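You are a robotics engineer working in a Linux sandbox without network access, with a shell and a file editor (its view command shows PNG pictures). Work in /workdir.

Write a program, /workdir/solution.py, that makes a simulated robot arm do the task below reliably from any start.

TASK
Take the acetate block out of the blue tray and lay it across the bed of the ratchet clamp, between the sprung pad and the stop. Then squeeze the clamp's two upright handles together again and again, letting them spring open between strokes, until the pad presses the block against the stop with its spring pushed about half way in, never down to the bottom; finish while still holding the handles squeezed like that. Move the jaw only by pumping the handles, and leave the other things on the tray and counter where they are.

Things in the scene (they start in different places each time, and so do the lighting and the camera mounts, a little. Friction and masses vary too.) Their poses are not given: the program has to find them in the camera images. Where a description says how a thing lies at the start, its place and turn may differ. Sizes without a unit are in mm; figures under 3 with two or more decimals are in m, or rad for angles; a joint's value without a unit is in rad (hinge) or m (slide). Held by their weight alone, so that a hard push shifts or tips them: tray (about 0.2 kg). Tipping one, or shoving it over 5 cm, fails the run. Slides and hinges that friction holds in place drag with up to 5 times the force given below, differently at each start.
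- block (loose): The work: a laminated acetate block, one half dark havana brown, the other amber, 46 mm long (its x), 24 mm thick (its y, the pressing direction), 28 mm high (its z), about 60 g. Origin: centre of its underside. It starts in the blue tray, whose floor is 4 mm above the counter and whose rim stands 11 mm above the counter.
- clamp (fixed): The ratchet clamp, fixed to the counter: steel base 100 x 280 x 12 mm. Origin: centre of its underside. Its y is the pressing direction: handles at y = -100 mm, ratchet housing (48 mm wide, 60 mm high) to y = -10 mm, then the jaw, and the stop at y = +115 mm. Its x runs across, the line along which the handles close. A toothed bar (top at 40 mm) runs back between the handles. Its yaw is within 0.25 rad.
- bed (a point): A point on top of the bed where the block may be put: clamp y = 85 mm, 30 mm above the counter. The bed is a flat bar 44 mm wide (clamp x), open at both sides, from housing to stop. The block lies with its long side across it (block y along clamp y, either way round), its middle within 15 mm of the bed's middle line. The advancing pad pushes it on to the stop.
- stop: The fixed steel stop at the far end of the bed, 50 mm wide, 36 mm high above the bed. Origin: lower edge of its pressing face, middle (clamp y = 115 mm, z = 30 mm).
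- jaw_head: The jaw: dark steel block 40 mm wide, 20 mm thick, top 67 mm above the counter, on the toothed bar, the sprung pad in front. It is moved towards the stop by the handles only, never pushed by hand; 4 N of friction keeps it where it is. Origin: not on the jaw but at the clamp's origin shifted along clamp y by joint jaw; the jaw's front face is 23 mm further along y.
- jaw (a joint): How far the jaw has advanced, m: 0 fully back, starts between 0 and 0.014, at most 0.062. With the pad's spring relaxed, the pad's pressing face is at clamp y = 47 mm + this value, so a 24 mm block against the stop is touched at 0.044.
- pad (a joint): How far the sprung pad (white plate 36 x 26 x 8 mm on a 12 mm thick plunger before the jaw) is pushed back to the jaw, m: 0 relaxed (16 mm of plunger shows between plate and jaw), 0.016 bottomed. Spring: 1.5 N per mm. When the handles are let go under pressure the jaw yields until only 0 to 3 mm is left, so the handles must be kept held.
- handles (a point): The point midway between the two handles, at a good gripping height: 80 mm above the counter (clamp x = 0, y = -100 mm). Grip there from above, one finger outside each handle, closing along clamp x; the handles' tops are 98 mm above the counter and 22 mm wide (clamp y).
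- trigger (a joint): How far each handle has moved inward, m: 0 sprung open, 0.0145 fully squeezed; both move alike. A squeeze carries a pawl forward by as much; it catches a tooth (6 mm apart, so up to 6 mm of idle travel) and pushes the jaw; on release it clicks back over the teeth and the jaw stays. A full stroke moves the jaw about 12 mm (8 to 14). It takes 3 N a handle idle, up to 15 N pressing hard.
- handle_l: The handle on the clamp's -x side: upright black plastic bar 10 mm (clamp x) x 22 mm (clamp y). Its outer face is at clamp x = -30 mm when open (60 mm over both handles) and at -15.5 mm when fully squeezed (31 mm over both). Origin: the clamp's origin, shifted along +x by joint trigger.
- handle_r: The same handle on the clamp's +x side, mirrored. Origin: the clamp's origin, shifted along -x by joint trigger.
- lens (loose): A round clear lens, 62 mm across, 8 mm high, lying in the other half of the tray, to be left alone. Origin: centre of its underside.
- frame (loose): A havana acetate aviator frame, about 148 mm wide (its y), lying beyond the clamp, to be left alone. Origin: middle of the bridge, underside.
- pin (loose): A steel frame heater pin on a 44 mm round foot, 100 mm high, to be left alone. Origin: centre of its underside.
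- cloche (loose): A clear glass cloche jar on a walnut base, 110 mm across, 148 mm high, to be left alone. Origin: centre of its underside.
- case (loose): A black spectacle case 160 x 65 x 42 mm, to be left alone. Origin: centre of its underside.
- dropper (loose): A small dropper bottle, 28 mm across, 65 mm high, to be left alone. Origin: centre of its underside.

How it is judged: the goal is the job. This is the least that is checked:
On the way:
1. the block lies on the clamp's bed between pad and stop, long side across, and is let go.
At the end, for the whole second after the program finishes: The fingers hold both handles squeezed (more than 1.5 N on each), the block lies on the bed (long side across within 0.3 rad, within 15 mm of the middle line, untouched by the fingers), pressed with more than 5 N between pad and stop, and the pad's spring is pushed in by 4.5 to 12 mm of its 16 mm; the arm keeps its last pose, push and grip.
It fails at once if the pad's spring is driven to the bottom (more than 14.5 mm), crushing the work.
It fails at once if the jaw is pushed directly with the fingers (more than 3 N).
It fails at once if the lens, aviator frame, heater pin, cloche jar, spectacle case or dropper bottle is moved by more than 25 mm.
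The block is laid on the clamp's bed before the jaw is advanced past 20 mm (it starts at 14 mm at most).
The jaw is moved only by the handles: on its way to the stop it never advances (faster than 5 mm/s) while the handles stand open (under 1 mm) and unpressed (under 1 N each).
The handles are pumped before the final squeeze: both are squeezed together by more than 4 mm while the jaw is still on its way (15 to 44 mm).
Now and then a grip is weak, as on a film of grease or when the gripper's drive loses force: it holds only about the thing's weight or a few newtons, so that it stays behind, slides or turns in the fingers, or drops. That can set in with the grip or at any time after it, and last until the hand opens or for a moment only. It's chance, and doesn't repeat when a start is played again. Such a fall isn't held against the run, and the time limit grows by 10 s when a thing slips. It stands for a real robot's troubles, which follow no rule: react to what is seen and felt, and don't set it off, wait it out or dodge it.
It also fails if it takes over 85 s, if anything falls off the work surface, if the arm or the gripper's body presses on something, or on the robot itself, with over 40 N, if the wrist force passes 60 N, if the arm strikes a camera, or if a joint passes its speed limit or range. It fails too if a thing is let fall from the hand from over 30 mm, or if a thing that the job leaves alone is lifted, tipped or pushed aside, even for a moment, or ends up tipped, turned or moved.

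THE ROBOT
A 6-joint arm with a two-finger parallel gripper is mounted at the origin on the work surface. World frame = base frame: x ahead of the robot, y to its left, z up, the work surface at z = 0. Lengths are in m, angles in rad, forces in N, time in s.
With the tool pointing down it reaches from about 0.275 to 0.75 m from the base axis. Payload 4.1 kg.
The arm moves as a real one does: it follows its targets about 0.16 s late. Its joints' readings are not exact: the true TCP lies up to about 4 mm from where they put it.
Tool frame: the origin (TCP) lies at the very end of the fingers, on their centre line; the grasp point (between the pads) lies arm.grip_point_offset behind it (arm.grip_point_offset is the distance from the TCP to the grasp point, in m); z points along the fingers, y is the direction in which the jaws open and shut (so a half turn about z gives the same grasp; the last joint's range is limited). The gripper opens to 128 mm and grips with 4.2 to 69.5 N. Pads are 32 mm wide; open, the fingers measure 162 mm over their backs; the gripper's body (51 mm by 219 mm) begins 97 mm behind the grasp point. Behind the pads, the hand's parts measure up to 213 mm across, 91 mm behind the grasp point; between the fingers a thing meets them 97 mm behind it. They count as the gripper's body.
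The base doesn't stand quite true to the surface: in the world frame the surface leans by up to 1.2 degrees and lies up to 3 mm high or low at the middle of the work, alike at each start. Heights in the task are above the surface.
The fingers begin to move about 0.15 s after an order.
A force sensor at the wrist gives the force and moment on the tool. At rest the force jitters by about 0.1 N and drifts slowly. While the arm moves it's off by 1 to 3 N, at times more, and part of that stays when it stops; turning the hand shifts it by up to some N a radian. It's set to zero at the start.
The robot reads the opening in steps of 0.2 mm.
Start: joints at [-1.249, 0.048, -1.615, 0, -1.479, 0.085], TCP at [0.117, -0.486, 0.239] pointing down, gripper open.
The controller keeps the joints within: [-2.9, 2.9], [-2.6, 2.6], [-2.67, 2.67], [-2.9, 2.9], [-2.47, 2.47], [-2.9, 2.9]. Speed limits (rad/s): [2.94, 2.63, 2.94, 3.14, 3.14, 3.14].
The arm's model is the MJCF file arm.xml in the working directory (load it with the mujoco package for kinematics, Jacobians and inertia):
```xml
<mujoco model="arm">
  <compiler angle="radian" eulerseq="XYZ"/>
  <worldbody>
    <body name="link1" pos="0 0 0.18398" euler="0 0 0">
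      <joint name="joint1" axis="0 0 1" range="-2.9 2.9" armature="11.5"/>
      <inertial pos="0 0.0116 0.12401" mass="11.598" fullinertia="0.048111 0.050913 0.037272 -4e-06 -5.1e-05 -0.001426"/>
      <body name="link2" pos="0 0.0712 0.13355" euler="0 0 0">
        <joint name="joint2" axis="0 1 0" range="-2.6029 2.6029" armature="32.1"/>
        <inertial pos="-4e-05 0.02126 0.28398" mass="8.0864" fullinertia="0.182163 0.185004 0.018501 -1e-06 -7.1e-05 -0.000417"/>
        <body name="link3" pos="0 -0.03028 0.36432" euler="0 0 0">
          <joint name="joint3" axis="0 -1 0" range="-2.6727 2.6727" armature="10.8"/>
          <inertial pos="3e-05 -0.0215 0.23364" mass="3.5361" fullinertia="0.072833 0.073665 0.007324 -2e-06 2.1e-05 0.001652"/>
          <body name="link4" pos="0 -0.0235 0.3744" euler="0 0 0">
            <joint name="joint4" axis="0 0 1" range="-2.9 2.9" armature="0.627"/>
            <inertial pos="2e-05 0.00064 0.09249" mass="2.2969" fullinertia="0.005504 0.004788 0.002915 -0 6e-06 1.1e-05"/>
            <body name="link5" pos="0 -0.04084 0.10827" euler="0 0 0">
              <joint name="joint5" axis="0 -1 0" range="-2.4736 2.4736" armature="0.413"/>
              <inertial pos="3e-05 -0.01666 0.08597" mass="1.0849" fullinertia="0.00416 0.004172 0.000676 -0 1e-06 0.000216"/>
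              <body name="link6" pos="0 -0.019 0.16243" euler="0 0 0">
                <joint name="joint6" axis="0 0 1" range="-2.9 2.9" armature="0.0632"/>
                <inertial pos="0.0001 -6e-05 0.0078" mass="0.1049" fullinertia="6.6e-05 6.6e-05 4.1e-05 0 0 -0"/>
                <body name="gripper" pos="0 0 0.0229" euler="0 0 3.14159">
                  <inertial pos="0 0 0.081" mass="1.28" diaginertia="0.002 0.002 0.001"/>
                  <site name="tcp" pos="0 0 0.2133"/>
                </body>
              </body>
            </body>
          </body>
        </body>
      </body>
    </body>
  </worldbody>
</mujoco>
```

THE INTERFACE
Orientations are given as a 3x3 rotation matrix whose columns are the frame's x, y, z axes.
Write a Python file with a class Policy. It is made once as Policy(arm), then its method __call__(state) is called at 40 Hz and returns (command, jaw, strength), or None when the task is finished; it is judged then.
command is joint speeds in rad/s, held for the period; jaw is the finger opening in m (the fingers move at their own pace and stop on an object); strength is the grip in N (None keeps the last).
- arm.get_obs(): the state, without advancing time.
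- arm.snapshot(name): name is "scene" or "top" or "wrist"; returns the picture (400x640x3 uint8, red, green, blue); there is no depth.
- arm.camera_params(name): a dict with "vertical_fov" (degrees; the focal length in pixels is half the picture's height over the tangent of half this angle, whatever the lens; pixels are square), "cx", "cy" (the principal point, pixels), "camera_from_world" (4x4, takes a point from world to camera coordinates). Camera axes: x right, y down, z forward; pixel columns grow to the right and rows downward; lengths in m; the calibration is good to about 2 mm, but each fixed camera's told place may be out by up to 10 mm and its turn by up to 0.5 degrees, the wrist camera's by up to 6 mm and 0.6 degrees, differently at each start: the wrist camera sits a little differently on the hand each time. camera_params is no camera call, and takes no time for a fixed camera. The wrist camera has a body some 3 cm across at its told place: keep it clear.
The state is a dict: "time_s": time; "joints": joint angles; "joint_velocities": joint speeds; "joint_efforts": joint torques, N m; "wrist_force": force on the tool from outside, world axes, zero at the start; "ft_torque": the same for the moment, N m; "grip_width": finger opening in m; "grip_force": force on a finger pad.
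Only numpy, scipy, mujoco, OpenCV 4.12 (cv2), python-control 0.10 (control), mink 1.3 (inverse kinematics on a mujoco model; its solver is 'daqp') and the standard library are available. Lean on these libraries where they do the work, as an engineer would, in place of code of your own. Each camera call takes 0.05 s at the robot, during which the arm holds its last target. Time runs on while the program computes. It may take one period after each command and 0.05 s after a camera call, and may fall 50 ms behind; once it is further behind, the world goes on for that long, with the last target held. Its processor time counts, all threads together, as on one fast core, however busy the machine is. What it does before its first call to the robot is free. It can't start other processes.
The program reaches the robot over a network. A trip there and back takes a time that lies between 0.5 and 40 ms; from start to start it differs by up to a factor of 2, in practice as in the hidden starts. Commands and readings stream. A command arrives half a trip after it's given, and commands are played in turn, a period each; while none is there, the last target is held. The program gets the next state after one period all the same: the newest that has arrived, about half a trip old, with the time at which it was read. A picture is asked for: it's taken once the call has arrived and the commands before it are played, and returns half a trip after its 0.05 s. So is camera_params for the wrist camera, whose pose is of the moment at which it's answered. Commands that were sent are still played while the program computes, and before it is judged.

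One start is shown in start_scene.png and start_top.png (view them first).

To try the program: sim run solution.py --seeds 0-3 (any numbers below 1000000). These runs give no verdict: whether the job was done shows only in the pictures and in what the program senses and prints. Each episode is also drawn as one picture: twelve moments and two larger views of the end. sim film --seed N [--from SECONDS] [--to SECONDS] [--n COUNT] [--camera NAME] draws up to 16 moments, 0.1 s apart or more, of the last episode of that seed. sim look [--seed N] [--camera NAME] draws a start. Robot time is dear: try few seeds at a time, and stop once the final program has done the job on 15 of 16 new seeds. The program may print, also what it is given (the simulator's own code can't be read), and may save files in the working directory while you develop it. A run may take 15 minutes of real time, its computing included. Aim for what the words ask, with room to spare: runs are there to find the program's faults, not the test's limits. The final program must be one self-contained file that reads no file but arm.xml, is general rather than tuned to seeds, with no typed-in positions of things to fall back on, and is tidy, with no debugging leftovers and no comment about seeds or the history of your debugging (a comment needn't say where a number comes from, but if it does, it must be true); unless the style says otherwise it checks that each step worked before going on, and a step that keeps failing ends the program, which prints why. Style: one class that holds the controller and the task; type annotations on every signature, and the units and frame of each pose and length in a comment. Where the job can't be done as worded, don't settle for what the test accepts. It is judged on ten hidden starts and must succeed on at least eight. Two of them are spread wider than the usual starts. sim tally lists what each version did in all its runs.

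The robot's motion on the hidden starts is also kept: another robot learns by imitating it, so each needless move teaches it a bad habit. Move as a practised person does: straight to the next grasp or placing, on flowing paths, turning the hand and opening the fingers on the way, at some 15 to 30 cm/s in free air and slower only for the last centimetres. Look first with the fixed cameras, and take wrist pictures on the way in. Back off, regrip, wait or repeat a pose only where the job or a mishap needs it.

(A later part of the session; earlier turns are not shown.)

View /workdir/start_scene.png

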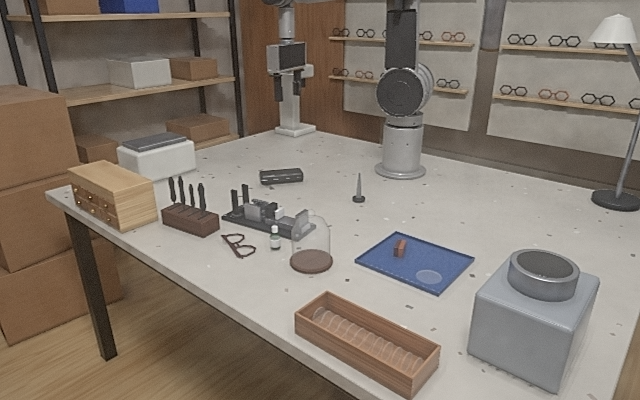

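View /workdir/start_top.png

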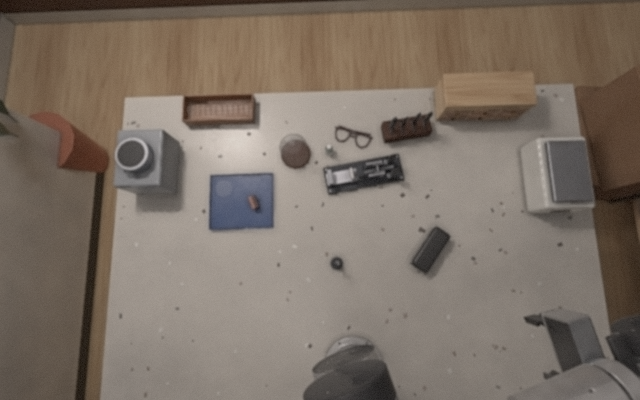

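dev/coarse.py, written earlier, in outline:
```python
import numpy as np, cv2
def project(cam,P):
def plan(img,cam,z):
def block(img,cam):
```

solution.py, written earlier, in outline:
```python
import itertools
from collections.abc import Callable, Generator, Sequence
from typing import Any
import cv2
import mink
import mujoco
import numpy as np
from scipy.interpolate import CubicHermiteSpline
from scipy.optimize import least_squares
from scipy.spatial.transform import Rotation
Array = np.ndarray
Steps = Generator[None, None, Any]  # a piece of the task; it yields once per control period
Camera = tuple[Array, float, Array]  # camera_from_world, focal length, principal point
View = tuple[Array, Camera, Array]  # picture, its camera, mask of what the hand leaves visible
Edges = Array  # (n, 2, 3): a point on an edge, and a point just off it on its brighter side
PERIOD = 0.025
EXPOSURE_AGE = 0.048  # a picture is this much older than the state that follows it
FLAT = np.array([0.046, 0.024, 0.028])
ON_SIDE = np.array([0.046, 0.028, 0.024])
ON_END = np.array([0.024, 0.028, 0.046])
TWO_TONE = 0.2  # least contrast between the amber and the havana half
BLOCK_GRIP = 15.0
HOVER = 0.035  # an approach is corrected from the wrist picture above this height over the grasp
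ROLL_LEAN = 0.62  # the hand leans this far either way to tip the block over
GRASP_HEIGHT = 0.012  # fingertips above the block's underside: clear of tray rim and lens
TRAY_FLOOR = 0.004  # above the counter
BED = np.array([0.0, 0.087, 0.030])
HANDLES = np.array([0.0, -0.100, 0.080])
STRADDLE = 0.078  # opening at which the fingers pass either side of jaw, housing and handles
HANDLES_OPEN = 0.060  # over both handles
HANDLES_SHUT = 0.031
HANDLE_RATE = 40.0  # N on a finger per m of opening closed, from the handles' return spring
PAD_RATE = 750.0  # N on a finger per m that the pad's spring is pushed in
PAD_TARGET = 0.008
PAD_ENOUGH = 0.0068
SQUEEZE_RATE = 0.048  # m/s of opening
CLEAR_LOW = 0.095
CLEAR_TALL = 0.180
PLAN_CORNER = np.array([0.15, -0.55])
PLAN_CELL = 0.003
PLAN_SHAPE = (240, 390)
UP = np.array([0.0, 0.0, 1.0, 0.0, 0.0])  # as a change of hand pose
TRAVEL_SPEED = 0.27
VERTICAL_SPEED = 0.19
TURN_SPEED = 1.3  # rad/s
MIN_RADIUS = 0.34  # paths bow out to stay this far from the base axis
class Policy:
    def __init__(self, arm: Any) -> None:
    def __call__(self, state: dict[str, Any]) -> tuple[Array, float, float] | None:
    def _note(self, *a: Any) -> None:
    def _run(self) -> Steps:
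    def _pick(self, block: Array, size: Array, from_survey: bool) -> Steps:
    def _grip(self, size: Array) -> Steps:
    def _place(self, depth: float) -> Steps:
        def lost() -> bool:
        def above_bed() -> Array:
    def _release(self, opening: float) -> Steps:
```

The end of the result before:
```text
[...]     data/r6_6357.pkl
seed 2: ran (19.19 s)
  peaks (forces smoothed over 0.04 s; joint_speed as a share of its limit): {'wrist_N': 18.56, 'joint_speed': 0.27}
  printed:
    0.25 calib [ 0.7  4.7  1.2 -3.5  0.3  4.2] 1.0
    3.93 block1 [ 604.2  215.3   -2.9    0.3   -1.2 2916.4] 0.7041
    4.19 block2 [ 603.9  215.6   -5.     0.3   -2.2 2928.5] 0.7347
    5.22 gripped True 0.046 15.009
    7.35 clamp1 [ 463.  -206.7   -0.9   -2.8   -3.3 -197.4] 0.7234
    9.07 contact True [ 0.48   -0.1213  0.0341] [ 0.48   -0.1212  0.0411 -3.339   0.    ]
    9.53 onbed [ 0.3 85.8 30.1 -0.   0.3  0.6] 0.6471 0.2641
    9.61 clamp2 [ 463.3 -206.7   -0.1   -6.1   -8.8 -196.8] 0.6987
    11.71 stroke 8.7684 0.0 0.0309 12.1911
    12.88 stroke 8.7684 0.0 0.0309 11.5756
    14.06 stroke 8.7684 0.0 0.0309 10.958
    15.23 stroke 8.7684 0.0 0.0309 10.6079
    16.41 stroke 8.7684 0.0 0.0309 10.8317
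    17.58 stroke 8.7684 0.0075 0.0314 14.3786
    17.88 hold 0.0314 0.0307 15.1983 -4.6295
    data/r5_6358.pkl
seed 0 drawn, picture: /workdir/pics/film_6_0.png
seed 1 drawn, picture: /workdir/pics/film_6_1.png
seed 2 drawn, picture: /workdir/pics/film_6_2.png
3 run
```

```bash
cd /workdir; cat > dev/off.py <<'E'
import sys,pickle,glob,numpy as np,cv2
sys.path.insert(0,'.'); import solution as S
from scipy.spatial.transform import Rotation
np.set_printoptions(precision=1,suppress=True,linewidth=170)
P=S.Policy.__new__(S.Policy); P._note=lambda *a:None
def run(g):
    try:
        while True: next(g)
    except StopIteration as e: return e.value
f=lambda x:np.r_[x[:3,3],Rotation.from_matrix(x[:3,:3]).as_rotvec()]*1e3
load=lambda n:pickle.load(open(glob.glob(f'data/r{n}_*')[0],'rb'))
E
cat > dev/t1.py <<'E'
exec(open('dev/off.py').read())
ims=[]
for n,zt in((4,-3.8),(6,-5.4),(5,-2)):
    L,V,N=load(n)
    for t,v,h,w in V[1:3]:
        r=P._plan(P._redness(v[0]),v[1],0.011+zt*1e-3); (cy,cx),(b,a),ang=cv2.minAreaRect(cv2.findNonZero(P._largest_blob(r<-.2,'').astype(np.uint8)))
        yaw=-np.radians(ang)
        if a>b: a,b=b,a; yaw+=np.pi/2
        T=P._frame([*(S.PLAN_CORNER+S.PLAN_CELL*np.array([cx,cy])),0],[0,0,yaw]); im=P._filtered(v,P._redness); im=(-im[0],)+im[1:]
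        size=np.array([.19,.22,.011]); E=P._box_edges(size,np.linalg.inv(v[1][0]@T)[:3,3])[::4]
        T2=run(P._search(im,T,E,.02,(-.03,0,.03))); T2,s=run(P._fit([(im,E)],T2,T,[.03,.03,.01,.008,.008,.1],(8,4,2.5)))
        print(n,zt,a*3,b*3,f(T2),s); o=v[0][...,::-1].copy()
        for u in P._draw(v[1],T2,E)[0]: cv2.circle(o,tuple(u.round().astype(int).tolist()),0,(0,255,0),-1)
        ims.append(o)
cv2.imwrite('m1.png',np.vstack([np.hstack(ims[i:i+2]) for i in (0,2,4)]))
E
python dev/t1.py
```

View /workdir/m1.png

View /workdir/pics/film_6_2.png

```text
4 -3.8 228.0 366.0 [  684.1   392.      0.8    -0.      0.1 -1586.8] 0.30303030303030304
4 -3.8 248.89691162109375 344.18614196777344 [  727.8   390.     -0.2    -0.2     0.7 -1592.6] 0.2962962962962963
6 -5.4 285.86885833740234 543.7795715332031 [ 575.8  490.4    0.    -0.    -0.  -663.6] 0.02857142857142857
6 -5.4 244.7888946533203 420.21885681152344 [ 509.3  468.3    3.7   -1.6    0.1 -122.5] 0.56
5 -2 183.87958145141602 199.06301879882812 [ 613.3  221.3   -0.7   -0.9    1.1 1442.6] 0.6140350877192983
5 -2 173.50297164916992 199.74968719482422 [ 612.9  221.    -0.9   -1.6    2.4 1441.7] 0.6333333333333333
```

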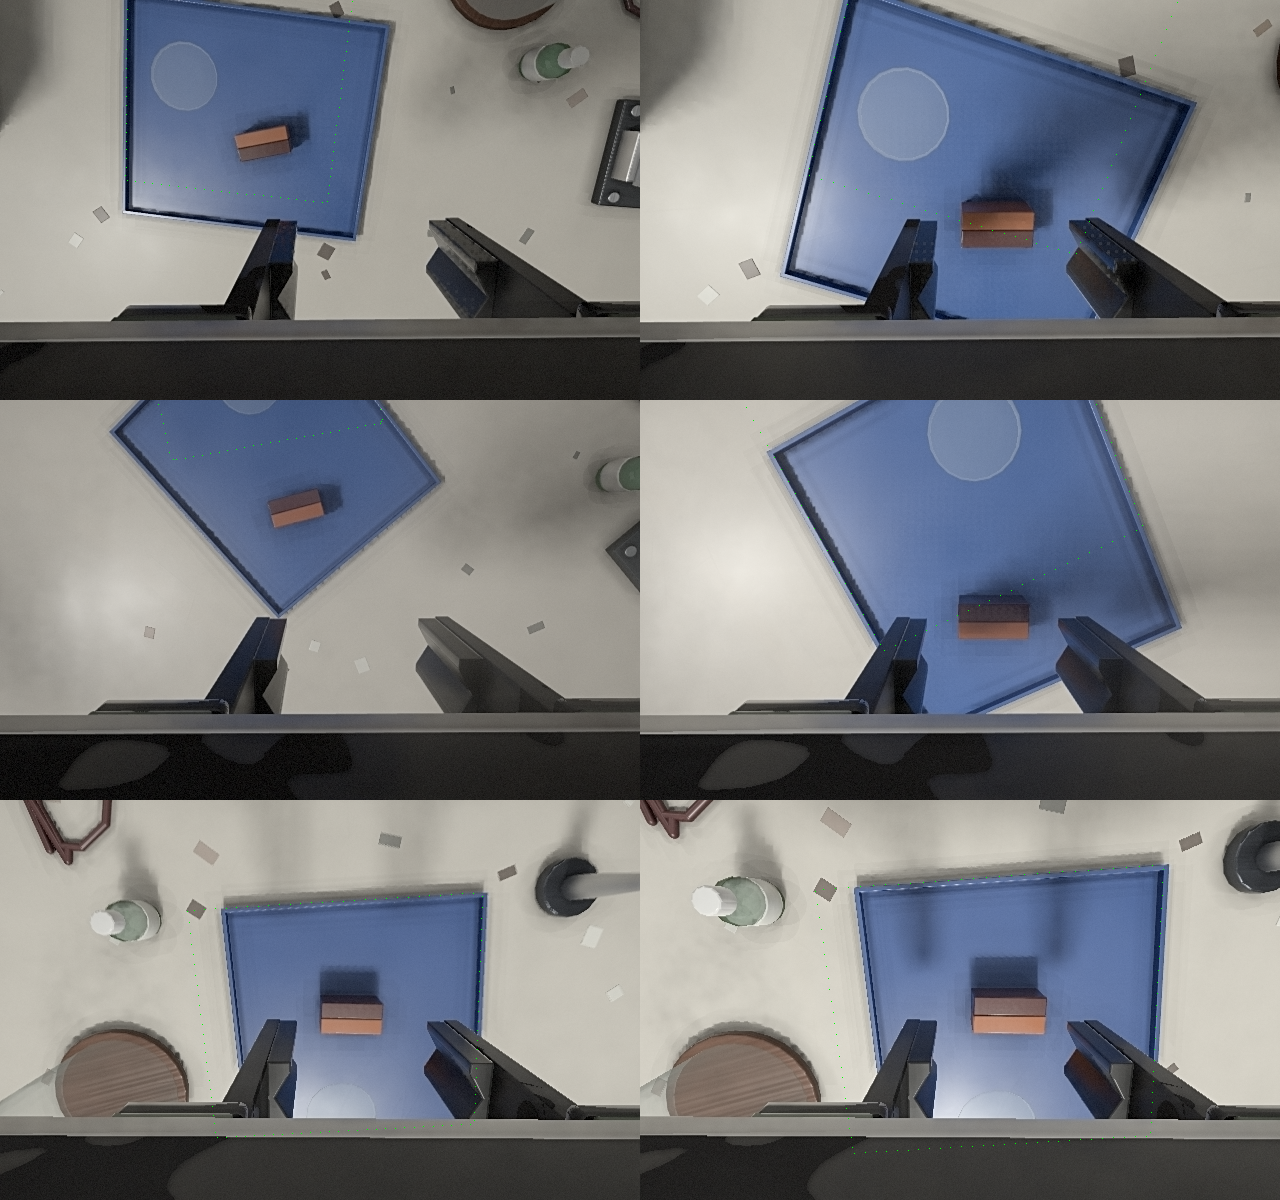

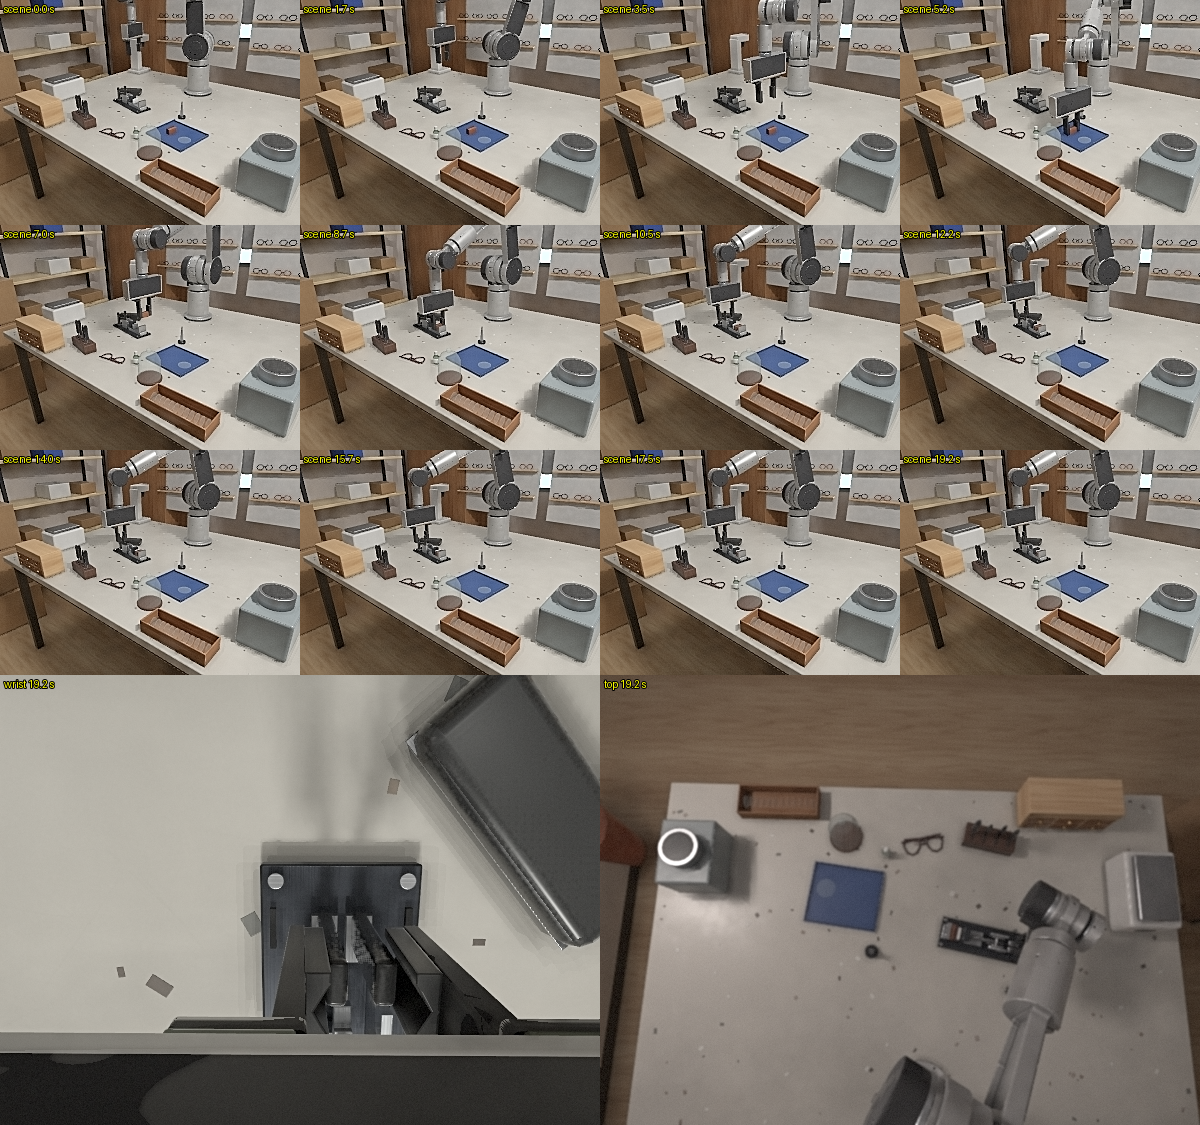

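```bash
cd /workdir; cat > dev/t1.py <<'E'
exec(open('dev/off.py').read())
c=pickle.load(open(glob.glob('data/p0*')[0],'rb'))['top'][1]; cam=(c['camera_from_world'],200/np.tan(np.radians(c['vertical_fov'])/2),np.array([c['cx'],c['cy']]))
import coarse
ims=[]
for n,zt,sd in((4,-3.8,0),(6,-5.4,1),(5,-2,2)):
    L,V,N=load(n); top=cv2.imread(f'looks/top_{sd}.png')[...,::-1].copy()
    r=P._plan(P._redness(top),cam,0.011); (cy,cx),(b,a),ang=cv2.minAreaRect(cv2.findNonZero(P._largest_blob(r<-.2,'').astype(np.uint8)))
    yaw=-np.radians(ang)
    if a>b: a,b=b,a; yaw+=np.pi/2
    sh=N[1][2][0][:2,3]-coarse.block(top,c)[0]
    for t,v,h,w in V[1:3]:
      for size in ([.196,.226,.011],[.2,.23,.011]):
        size=np.array(size)
        T=P._frame([*(S.PLAN_CORNER+S.PLAN_CELL*np.array([cx,cy])+sh),0],[0,0,yaw]); im=P._filtered(v,P._redness); im=(-im[0],)+im[1:]
        E=P._box_edges(size,np.linalg.inv(v[1][0]@T)[:3,3])[::4]
        T2=run(P._search(im,T,E,.012,(-.04,0,.04))); T2,s=run(P._fit([(im,E)],T2,T,[.03,.03,.02,.012,.012,.1],(8,4,2.5)))
        print(n,zt,size*1e3,round(a*3),round(b*3),f(T2),round(s,2), round(v[1][0].T[:3,:3].dot(-v[1][0][:3,3])[2],3))
      o=v[0][...,::-1].copy()
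      for u in P._draw(v[1],T2,E)[0]: cv2.circle(o,tuple(u.round().astype(int).tolist()),0,(0,255,0),-1)
      ims.append(o)
cv2.imwrite('m1.png',np.vstack([np.hstack(ims[i:i+2]) for i in (0,2,4)]))
E
python dev/t1.py
```

```text
4 -3.8 [196. 226.  11.] 195 226 [640.2 376.3  -2.1  -4.  -11.3 -24.6] 0.97 0.359
4 -3.8 [200. 230.  11.] 195 226 [640.  377.2  -8.7  -1.6 -13.8 -26.3] 0.98 0.359
4 -3.8 [196. 226.  11.] 195 226 [639.9 374.9  -3.8  11.   -7.1 -27.4] 0.98 0.257
4 -3.8 [200. 230.  11.] 195 226 [639.  374.4  -8.4   9.4  -8.4 -27.9] 1.0 0.257
6 -5.4 [196. 226.  11.] 190 219 [ 499.4  392.9   -2.2   -3.6   -2.5 -121.7] 0.91 0.366
6 -5.4 [200. 230.  11.] 190 219 [ 499.4  393.7  -10.5  -14.    -9.8 -118.9] 1.0 0.366
6 -5.4 [196. 226.  11.] 190 219 [ 500.4  395.4   -4.4   -1.   -13.6 -119.8] 0.96 0.26
6 -5.4 [200. 230.  11.] 190 219 [ 500.5  395.    -9.3   -3.3  -12.5 -121.5] 1.0 0.26
5 -2 [196. 226.  11.] 188 218 [ 601.   240.9   -7.2   -4.     0.1 -128.6] 0.98 0.299
5 -2 [200. 230.  11.] 188 218 [ 600.6  242.8  -13.2   -3.4    0.1 -128.6] 0.96 0.299
5 -2 [196. 226.  11.] 188 218 [ 600.8  240.3   -5.9   -5.4    0.3 -129.5] 0.98 0.258
5 -2 [200. 230.  11.] 188 218 [ 600.2  242.   -11.1   -5.1    0.7 -128.6] 0.96 0.258
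```

```bash
cd /workdir; python dev/plot.py data/r5_*; cat > dev/t2.py <<'E'
exec(open('dev/off.py').read())
for n in (4,6,5):
    L,V,N=load(n); tg=[x[0] for x in N if x[1]=='gripped'][0]; tc=[x[0] for x in N if x[1]=='contact'][0]
    for t0 in(tg,tc):
        print(n,[(round(l['tcp'][2]*1e3,1).item(),round(l['wrist_force'][2],1).item()) for l in L if t0-.4<l['time_s']<t0+.3][::2])
E
python dev/t2.py
```

View /workdir/m1.png

View /workdir/m2.png

```text
4 [(21.0, -0.8), (19.1, -0.4), (17.8, -0.2), (17.1, -0.4), (16.9, -0.3), (16.9, 0.1), (16.9, -0.1), (16.9, -0.1), (16.9, 0.1), (16.9, 0.5), (16.9, 1.1), (16.9, 1.2), (16.9, -0.2), (17.2, -0.8)]
4 [(72.3, -0.1), (67.4, -0.0), (62.7, -0.5), (58.3, -0.9), (54.6, -1.1), (51.5, -1.3), (49.2, -1.2), (47.6, -0.7), (46.8, 11.3), (46.6, 12.0), (46.6, 8.2), (46.6, -0.2), (46.7, 0.2), (46.8, 0.2)]
6 [(12.2, -0.4), (9.9, -0.4), (8.6, -0.4), (8.2, 0.0), (8.2, 0.3), (8.2, 0.2), (8.1, 0.3), (8.1, 0.4), (8.1, 2.3), (8.1, 2.5), (8.1, 2.9), (8.1, 3.2), (8.2, -0.7), (8.6, -0.9)]
6 [(47.9, -0.5), (47.4, -0.1), (46.8, -0.5), (46.0, -0.5), (45.1, -0.3), (44.1, -0.6), (43.1, -0.6), (42.0, -0.4), (41.4, 11.6), (41.0, 12.6), (41.0, 11.9), (40.9, 0.5), (41.0, 0.9), (40.9, 0.5)]
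5 [(11.5, -0.4), (9.2, -0.3), (7.8, -0.4), (7.2, -0.6), (7.2, -0.1), (7.2, -0.1), (7.2, 0.1), (7.3, -0.1), (7.3, -1.0), (7.3, -0.7), (7.4, -0.7), (7.5, -0.8), (7.7, -0.8), (8.3, -1.3)]
5 [(40.7, -0.6), (39.7, -1.2), (38.7, -0.9), (37.8, -0.7), (36.9, -0.8), (36.0, -0.9), (35.2, -0.8), (34.5, -0.9), (34.1, 17.5), (34.1, 20.4), (34.2, 15.7), (34.2, 14.9), (34.1, -0.3), (34.0, -0.2)]
```

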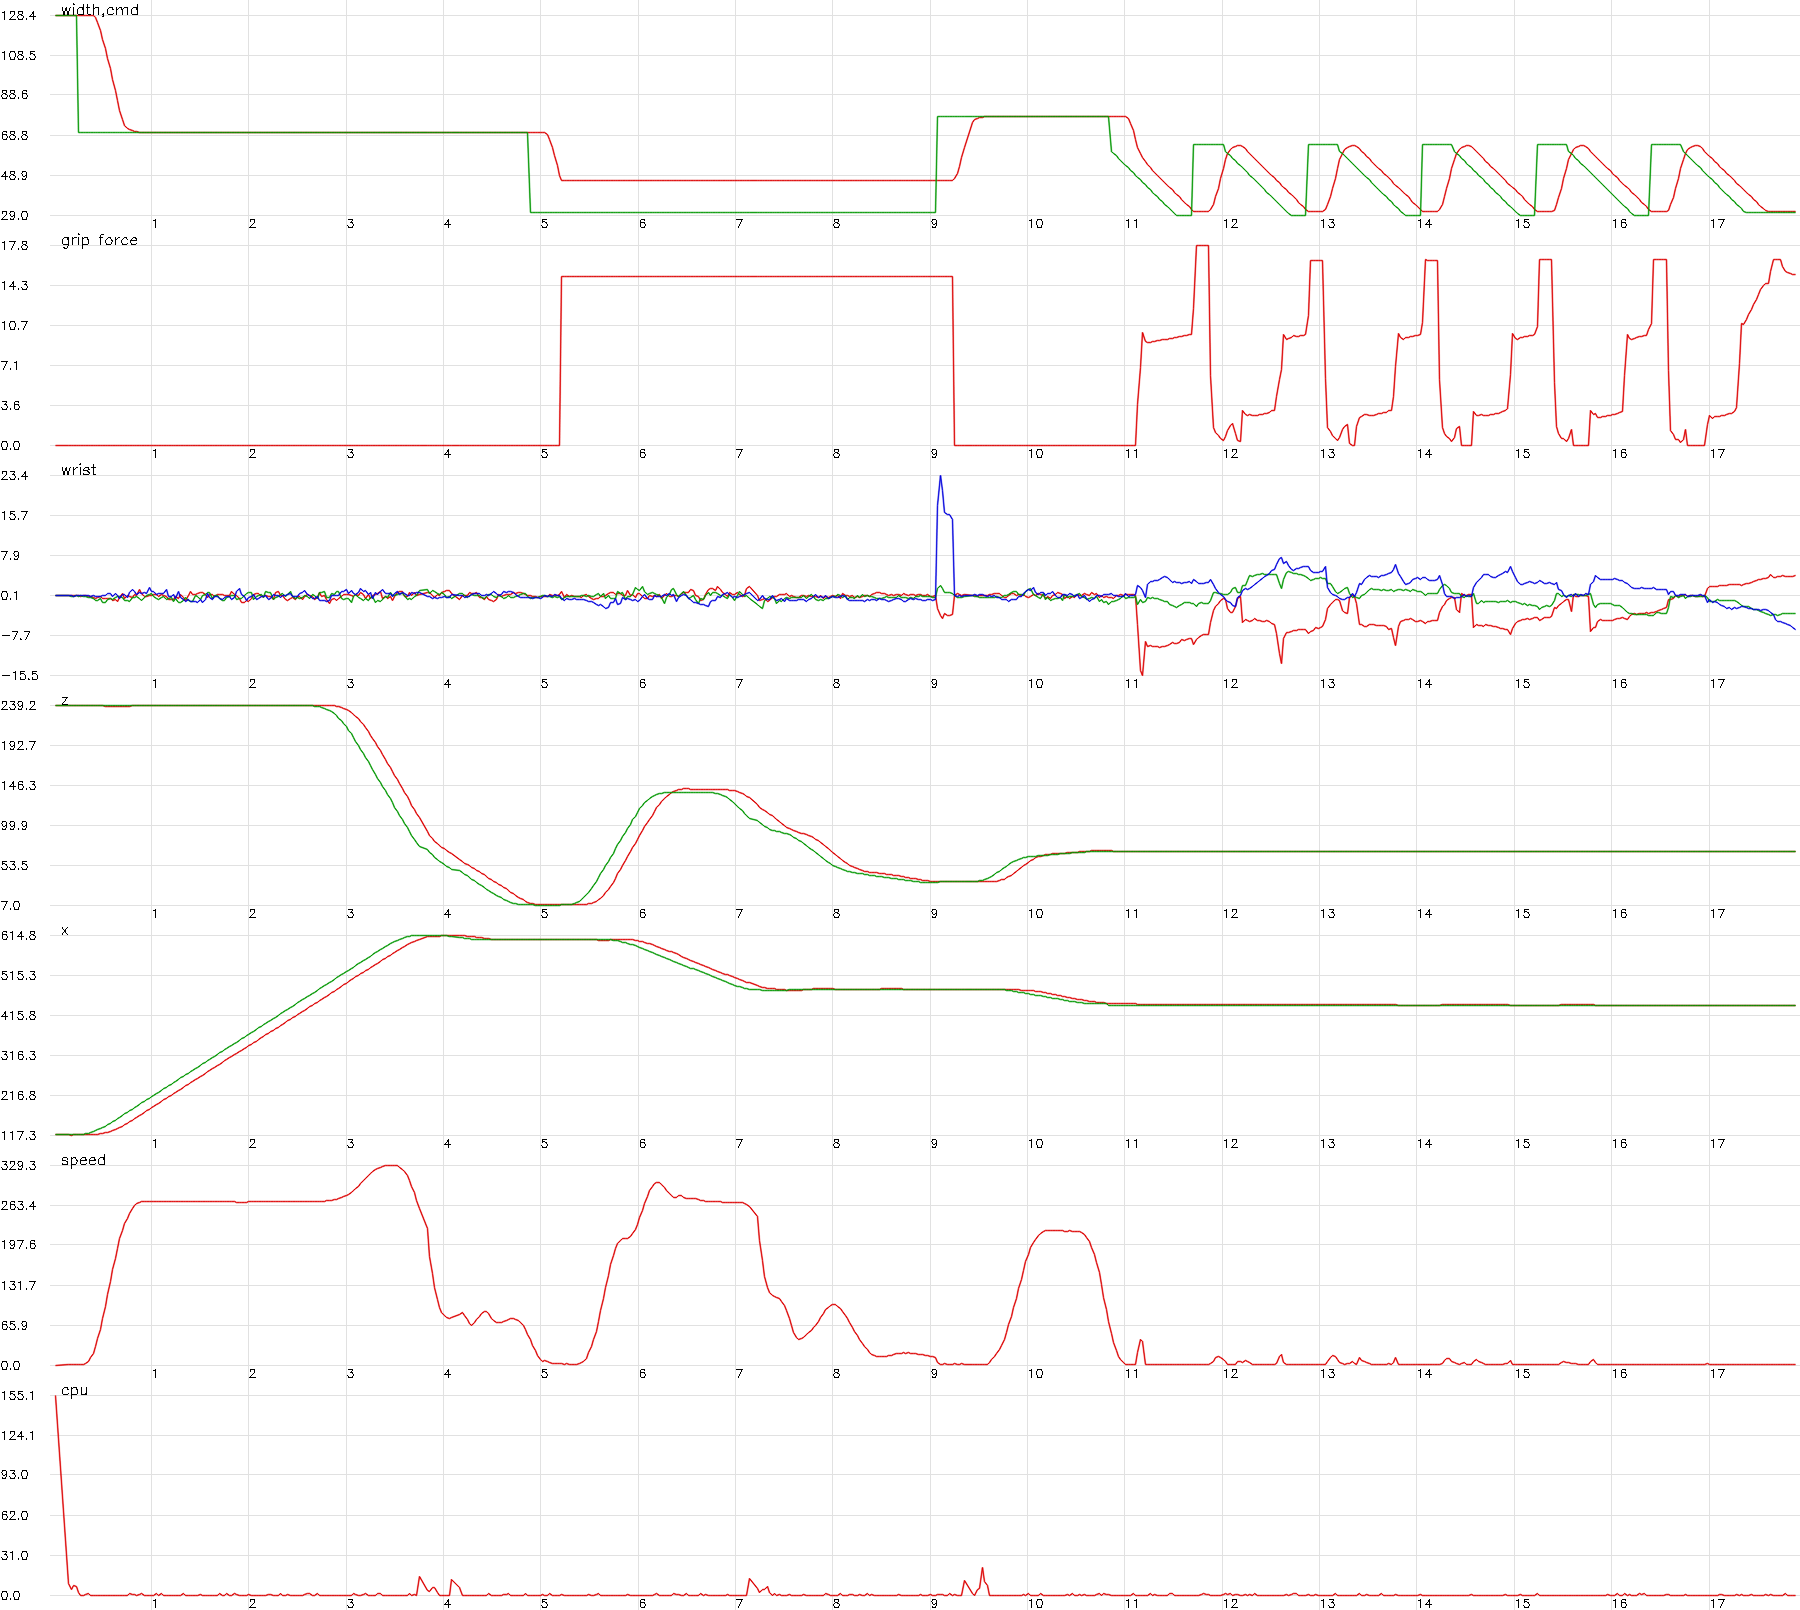

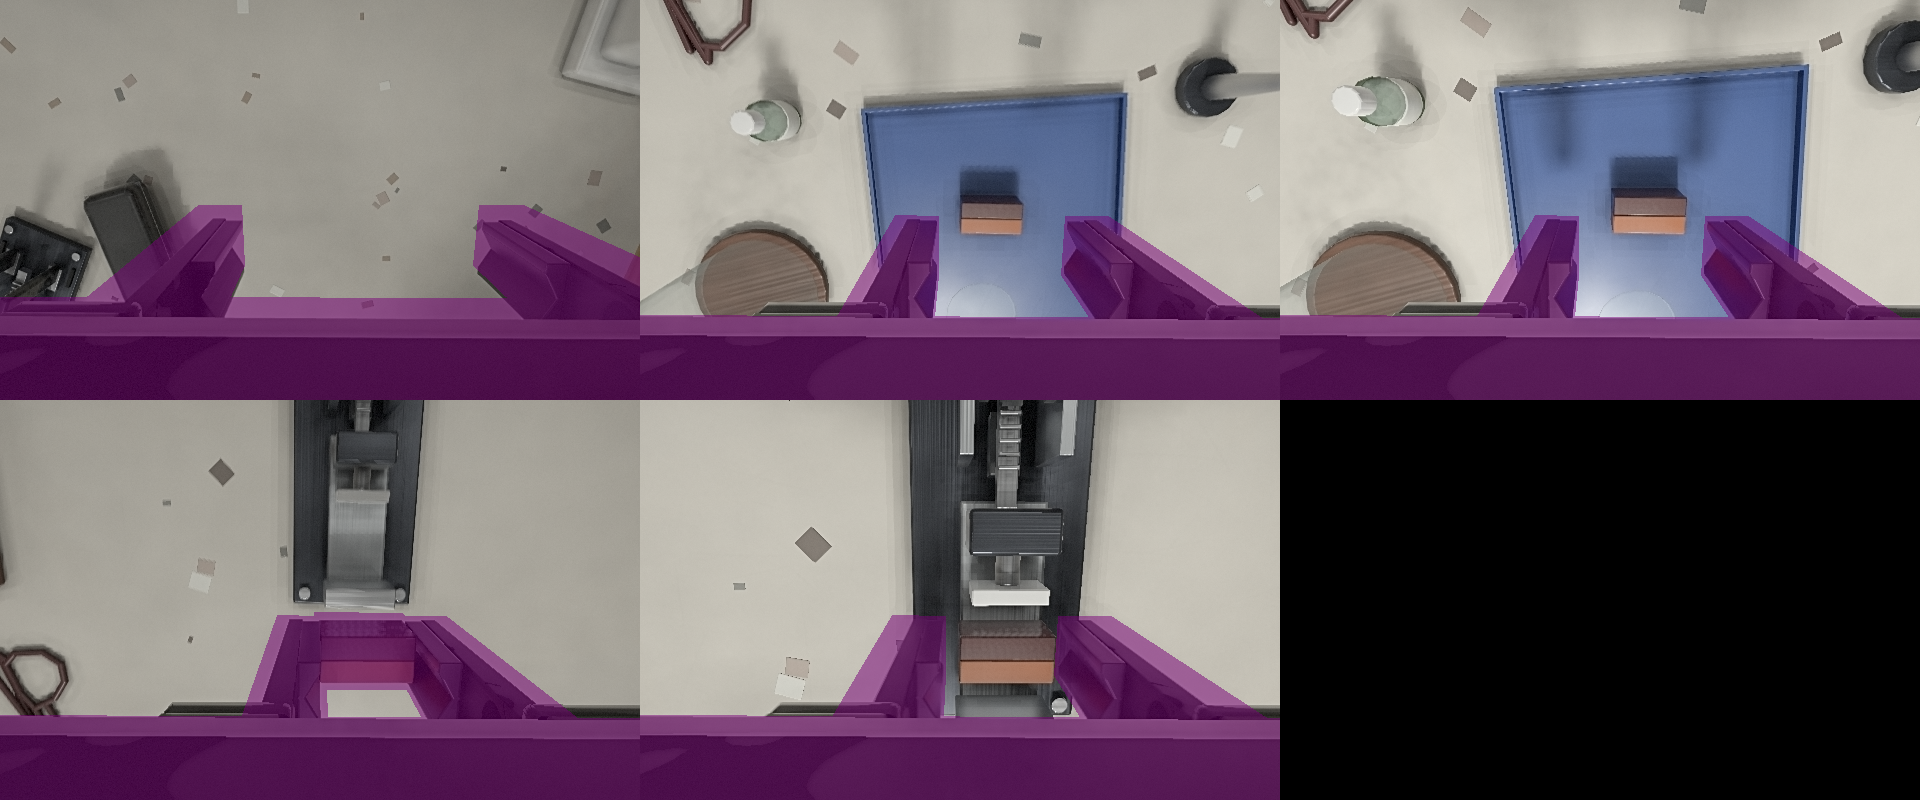

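```bash
cd /workdir; cat >> dev/off.py <<'E'
def ov(v,T,E,box,k=3):
    x0,y0,w,h=box; im=cv2.resize(v[0][y0:y0+h,x0:x0+w,::-1],None,fx=k,fy=k,interpolation=cv2.INTER_CUBIC)
    for u in P._draw(v[1],T,E)[0]: cv2.circle(im,tuple(np.clip((u-[x0,y0]+.5)*k-.5,-9999,9999).round().astype(int).tolist()),1,(0,255,0),-1)
    return im
E
cat > dev/t3.py <<'E'
exec(open('dev/off.py').read())
rows=[]
for n in (4,6,5):
    L,V,N=load(n); T=[x[2][0] for x in N if x[1]=='clamp2'][0]
    rows.append(np.vstack([ov(V[3][1],T,P._clamp_edges(),(250,0,220,230)),ov(V[4][1],T,P._clamp_edges(),(250,0,220,330))]))
cv2.imwrite('m1.png',np.hstack(rows))
E
python dev/t3.py
```

View /workdir/m1.png

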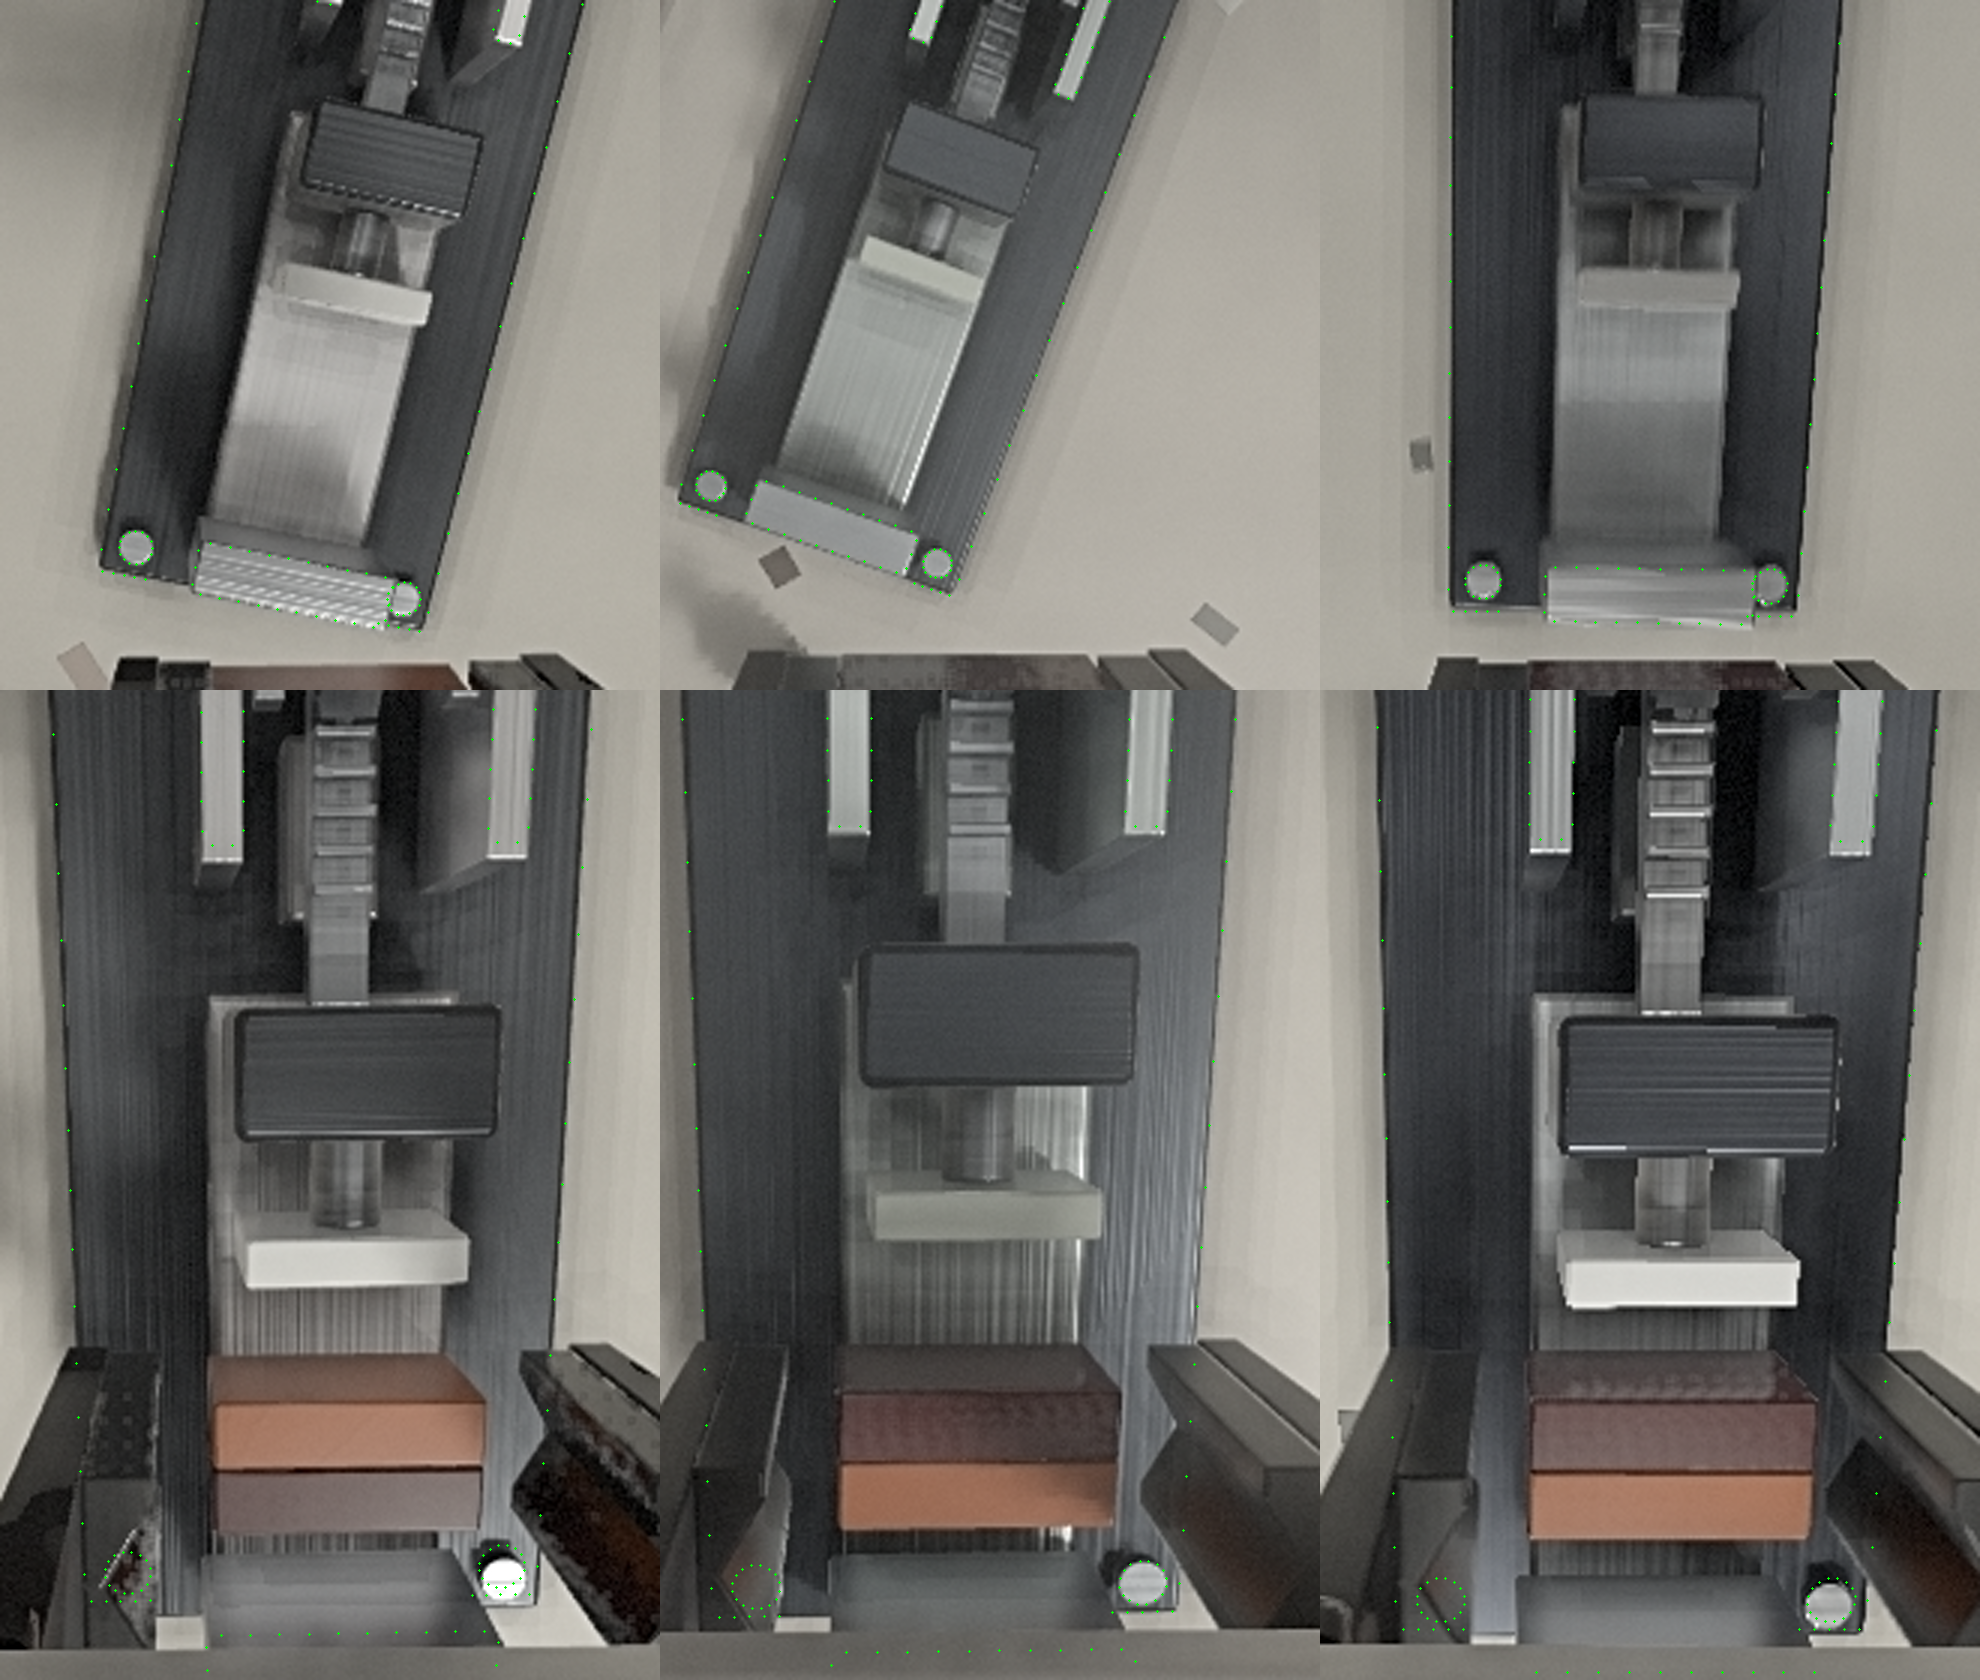

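```bash
cd /workdir; cat > dev/t4.py <<'E'
exec(open('dev/off.py').read())
ims=[]
lin=lambda p:(p[...,0].astype(np.float32)-p[...,2])/100
for n,zt in((4,.2),(6,-1),(5,2.5)):
    L,V,N=load(n); T=[x[2][0] for x in N if x[1]=='block2'][0].copy(); T[2,3]=zt*1e-3
    for t,v,h,w in V[1:3]:
        out=[]
        for ch in (P._redness,lin):
            im=P._filtered(v,ch)
            for E in (P._box_edges(S.FLAT,np.linalg.inv(v[1][0]@T)[:3,3]),np.concatenate([P._edge([s*.023,-.011,.028],[s*.023,.011,.028],[-s,0,0],.001) for s in(1,-1)])):
                T2,s=run(P._fit([(im,E)],T,T,[.02,.02,.05,.003,.003,.3],(4,2.5,2))); out.append(T2[2,3]*1e3-zt)
        print(n,np.array(out))
        E=P._box_edges(S.FLAT,np.linalg.inv(v[1][0]@T)[:3,3]); T2,s=run(P._fit([(im,E)],T,T,[.02,.02,.0001,.003,.003,.3],(4,2.5,2)))
        c=P._project(v[1],T[:3,3]+[0,0,.02]).astype(int); ims.append(ov(v,T2,E,(c[0]-50,c[1]-40,100,80),6))
cv2.imwrite('m1.png',np.vstack([np.hstack(ims[i::2]) for i in (0,1)]))
E
python dev/t4.py
```

View /workdir/m1.png

```text
4 [ -8.7   7.6 -11.3  -1.9]
4 [-3.6 -1.9 -2.1 -0.1]
6 [-1.1  1.3 -2.3 -2.5]
6 [-13.   -3.2  -3.5  -1.7]
5 [-10.   -2.6  -8.5  -3.2]
5 [-8.  -1.  -6.6 -2.2]
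```

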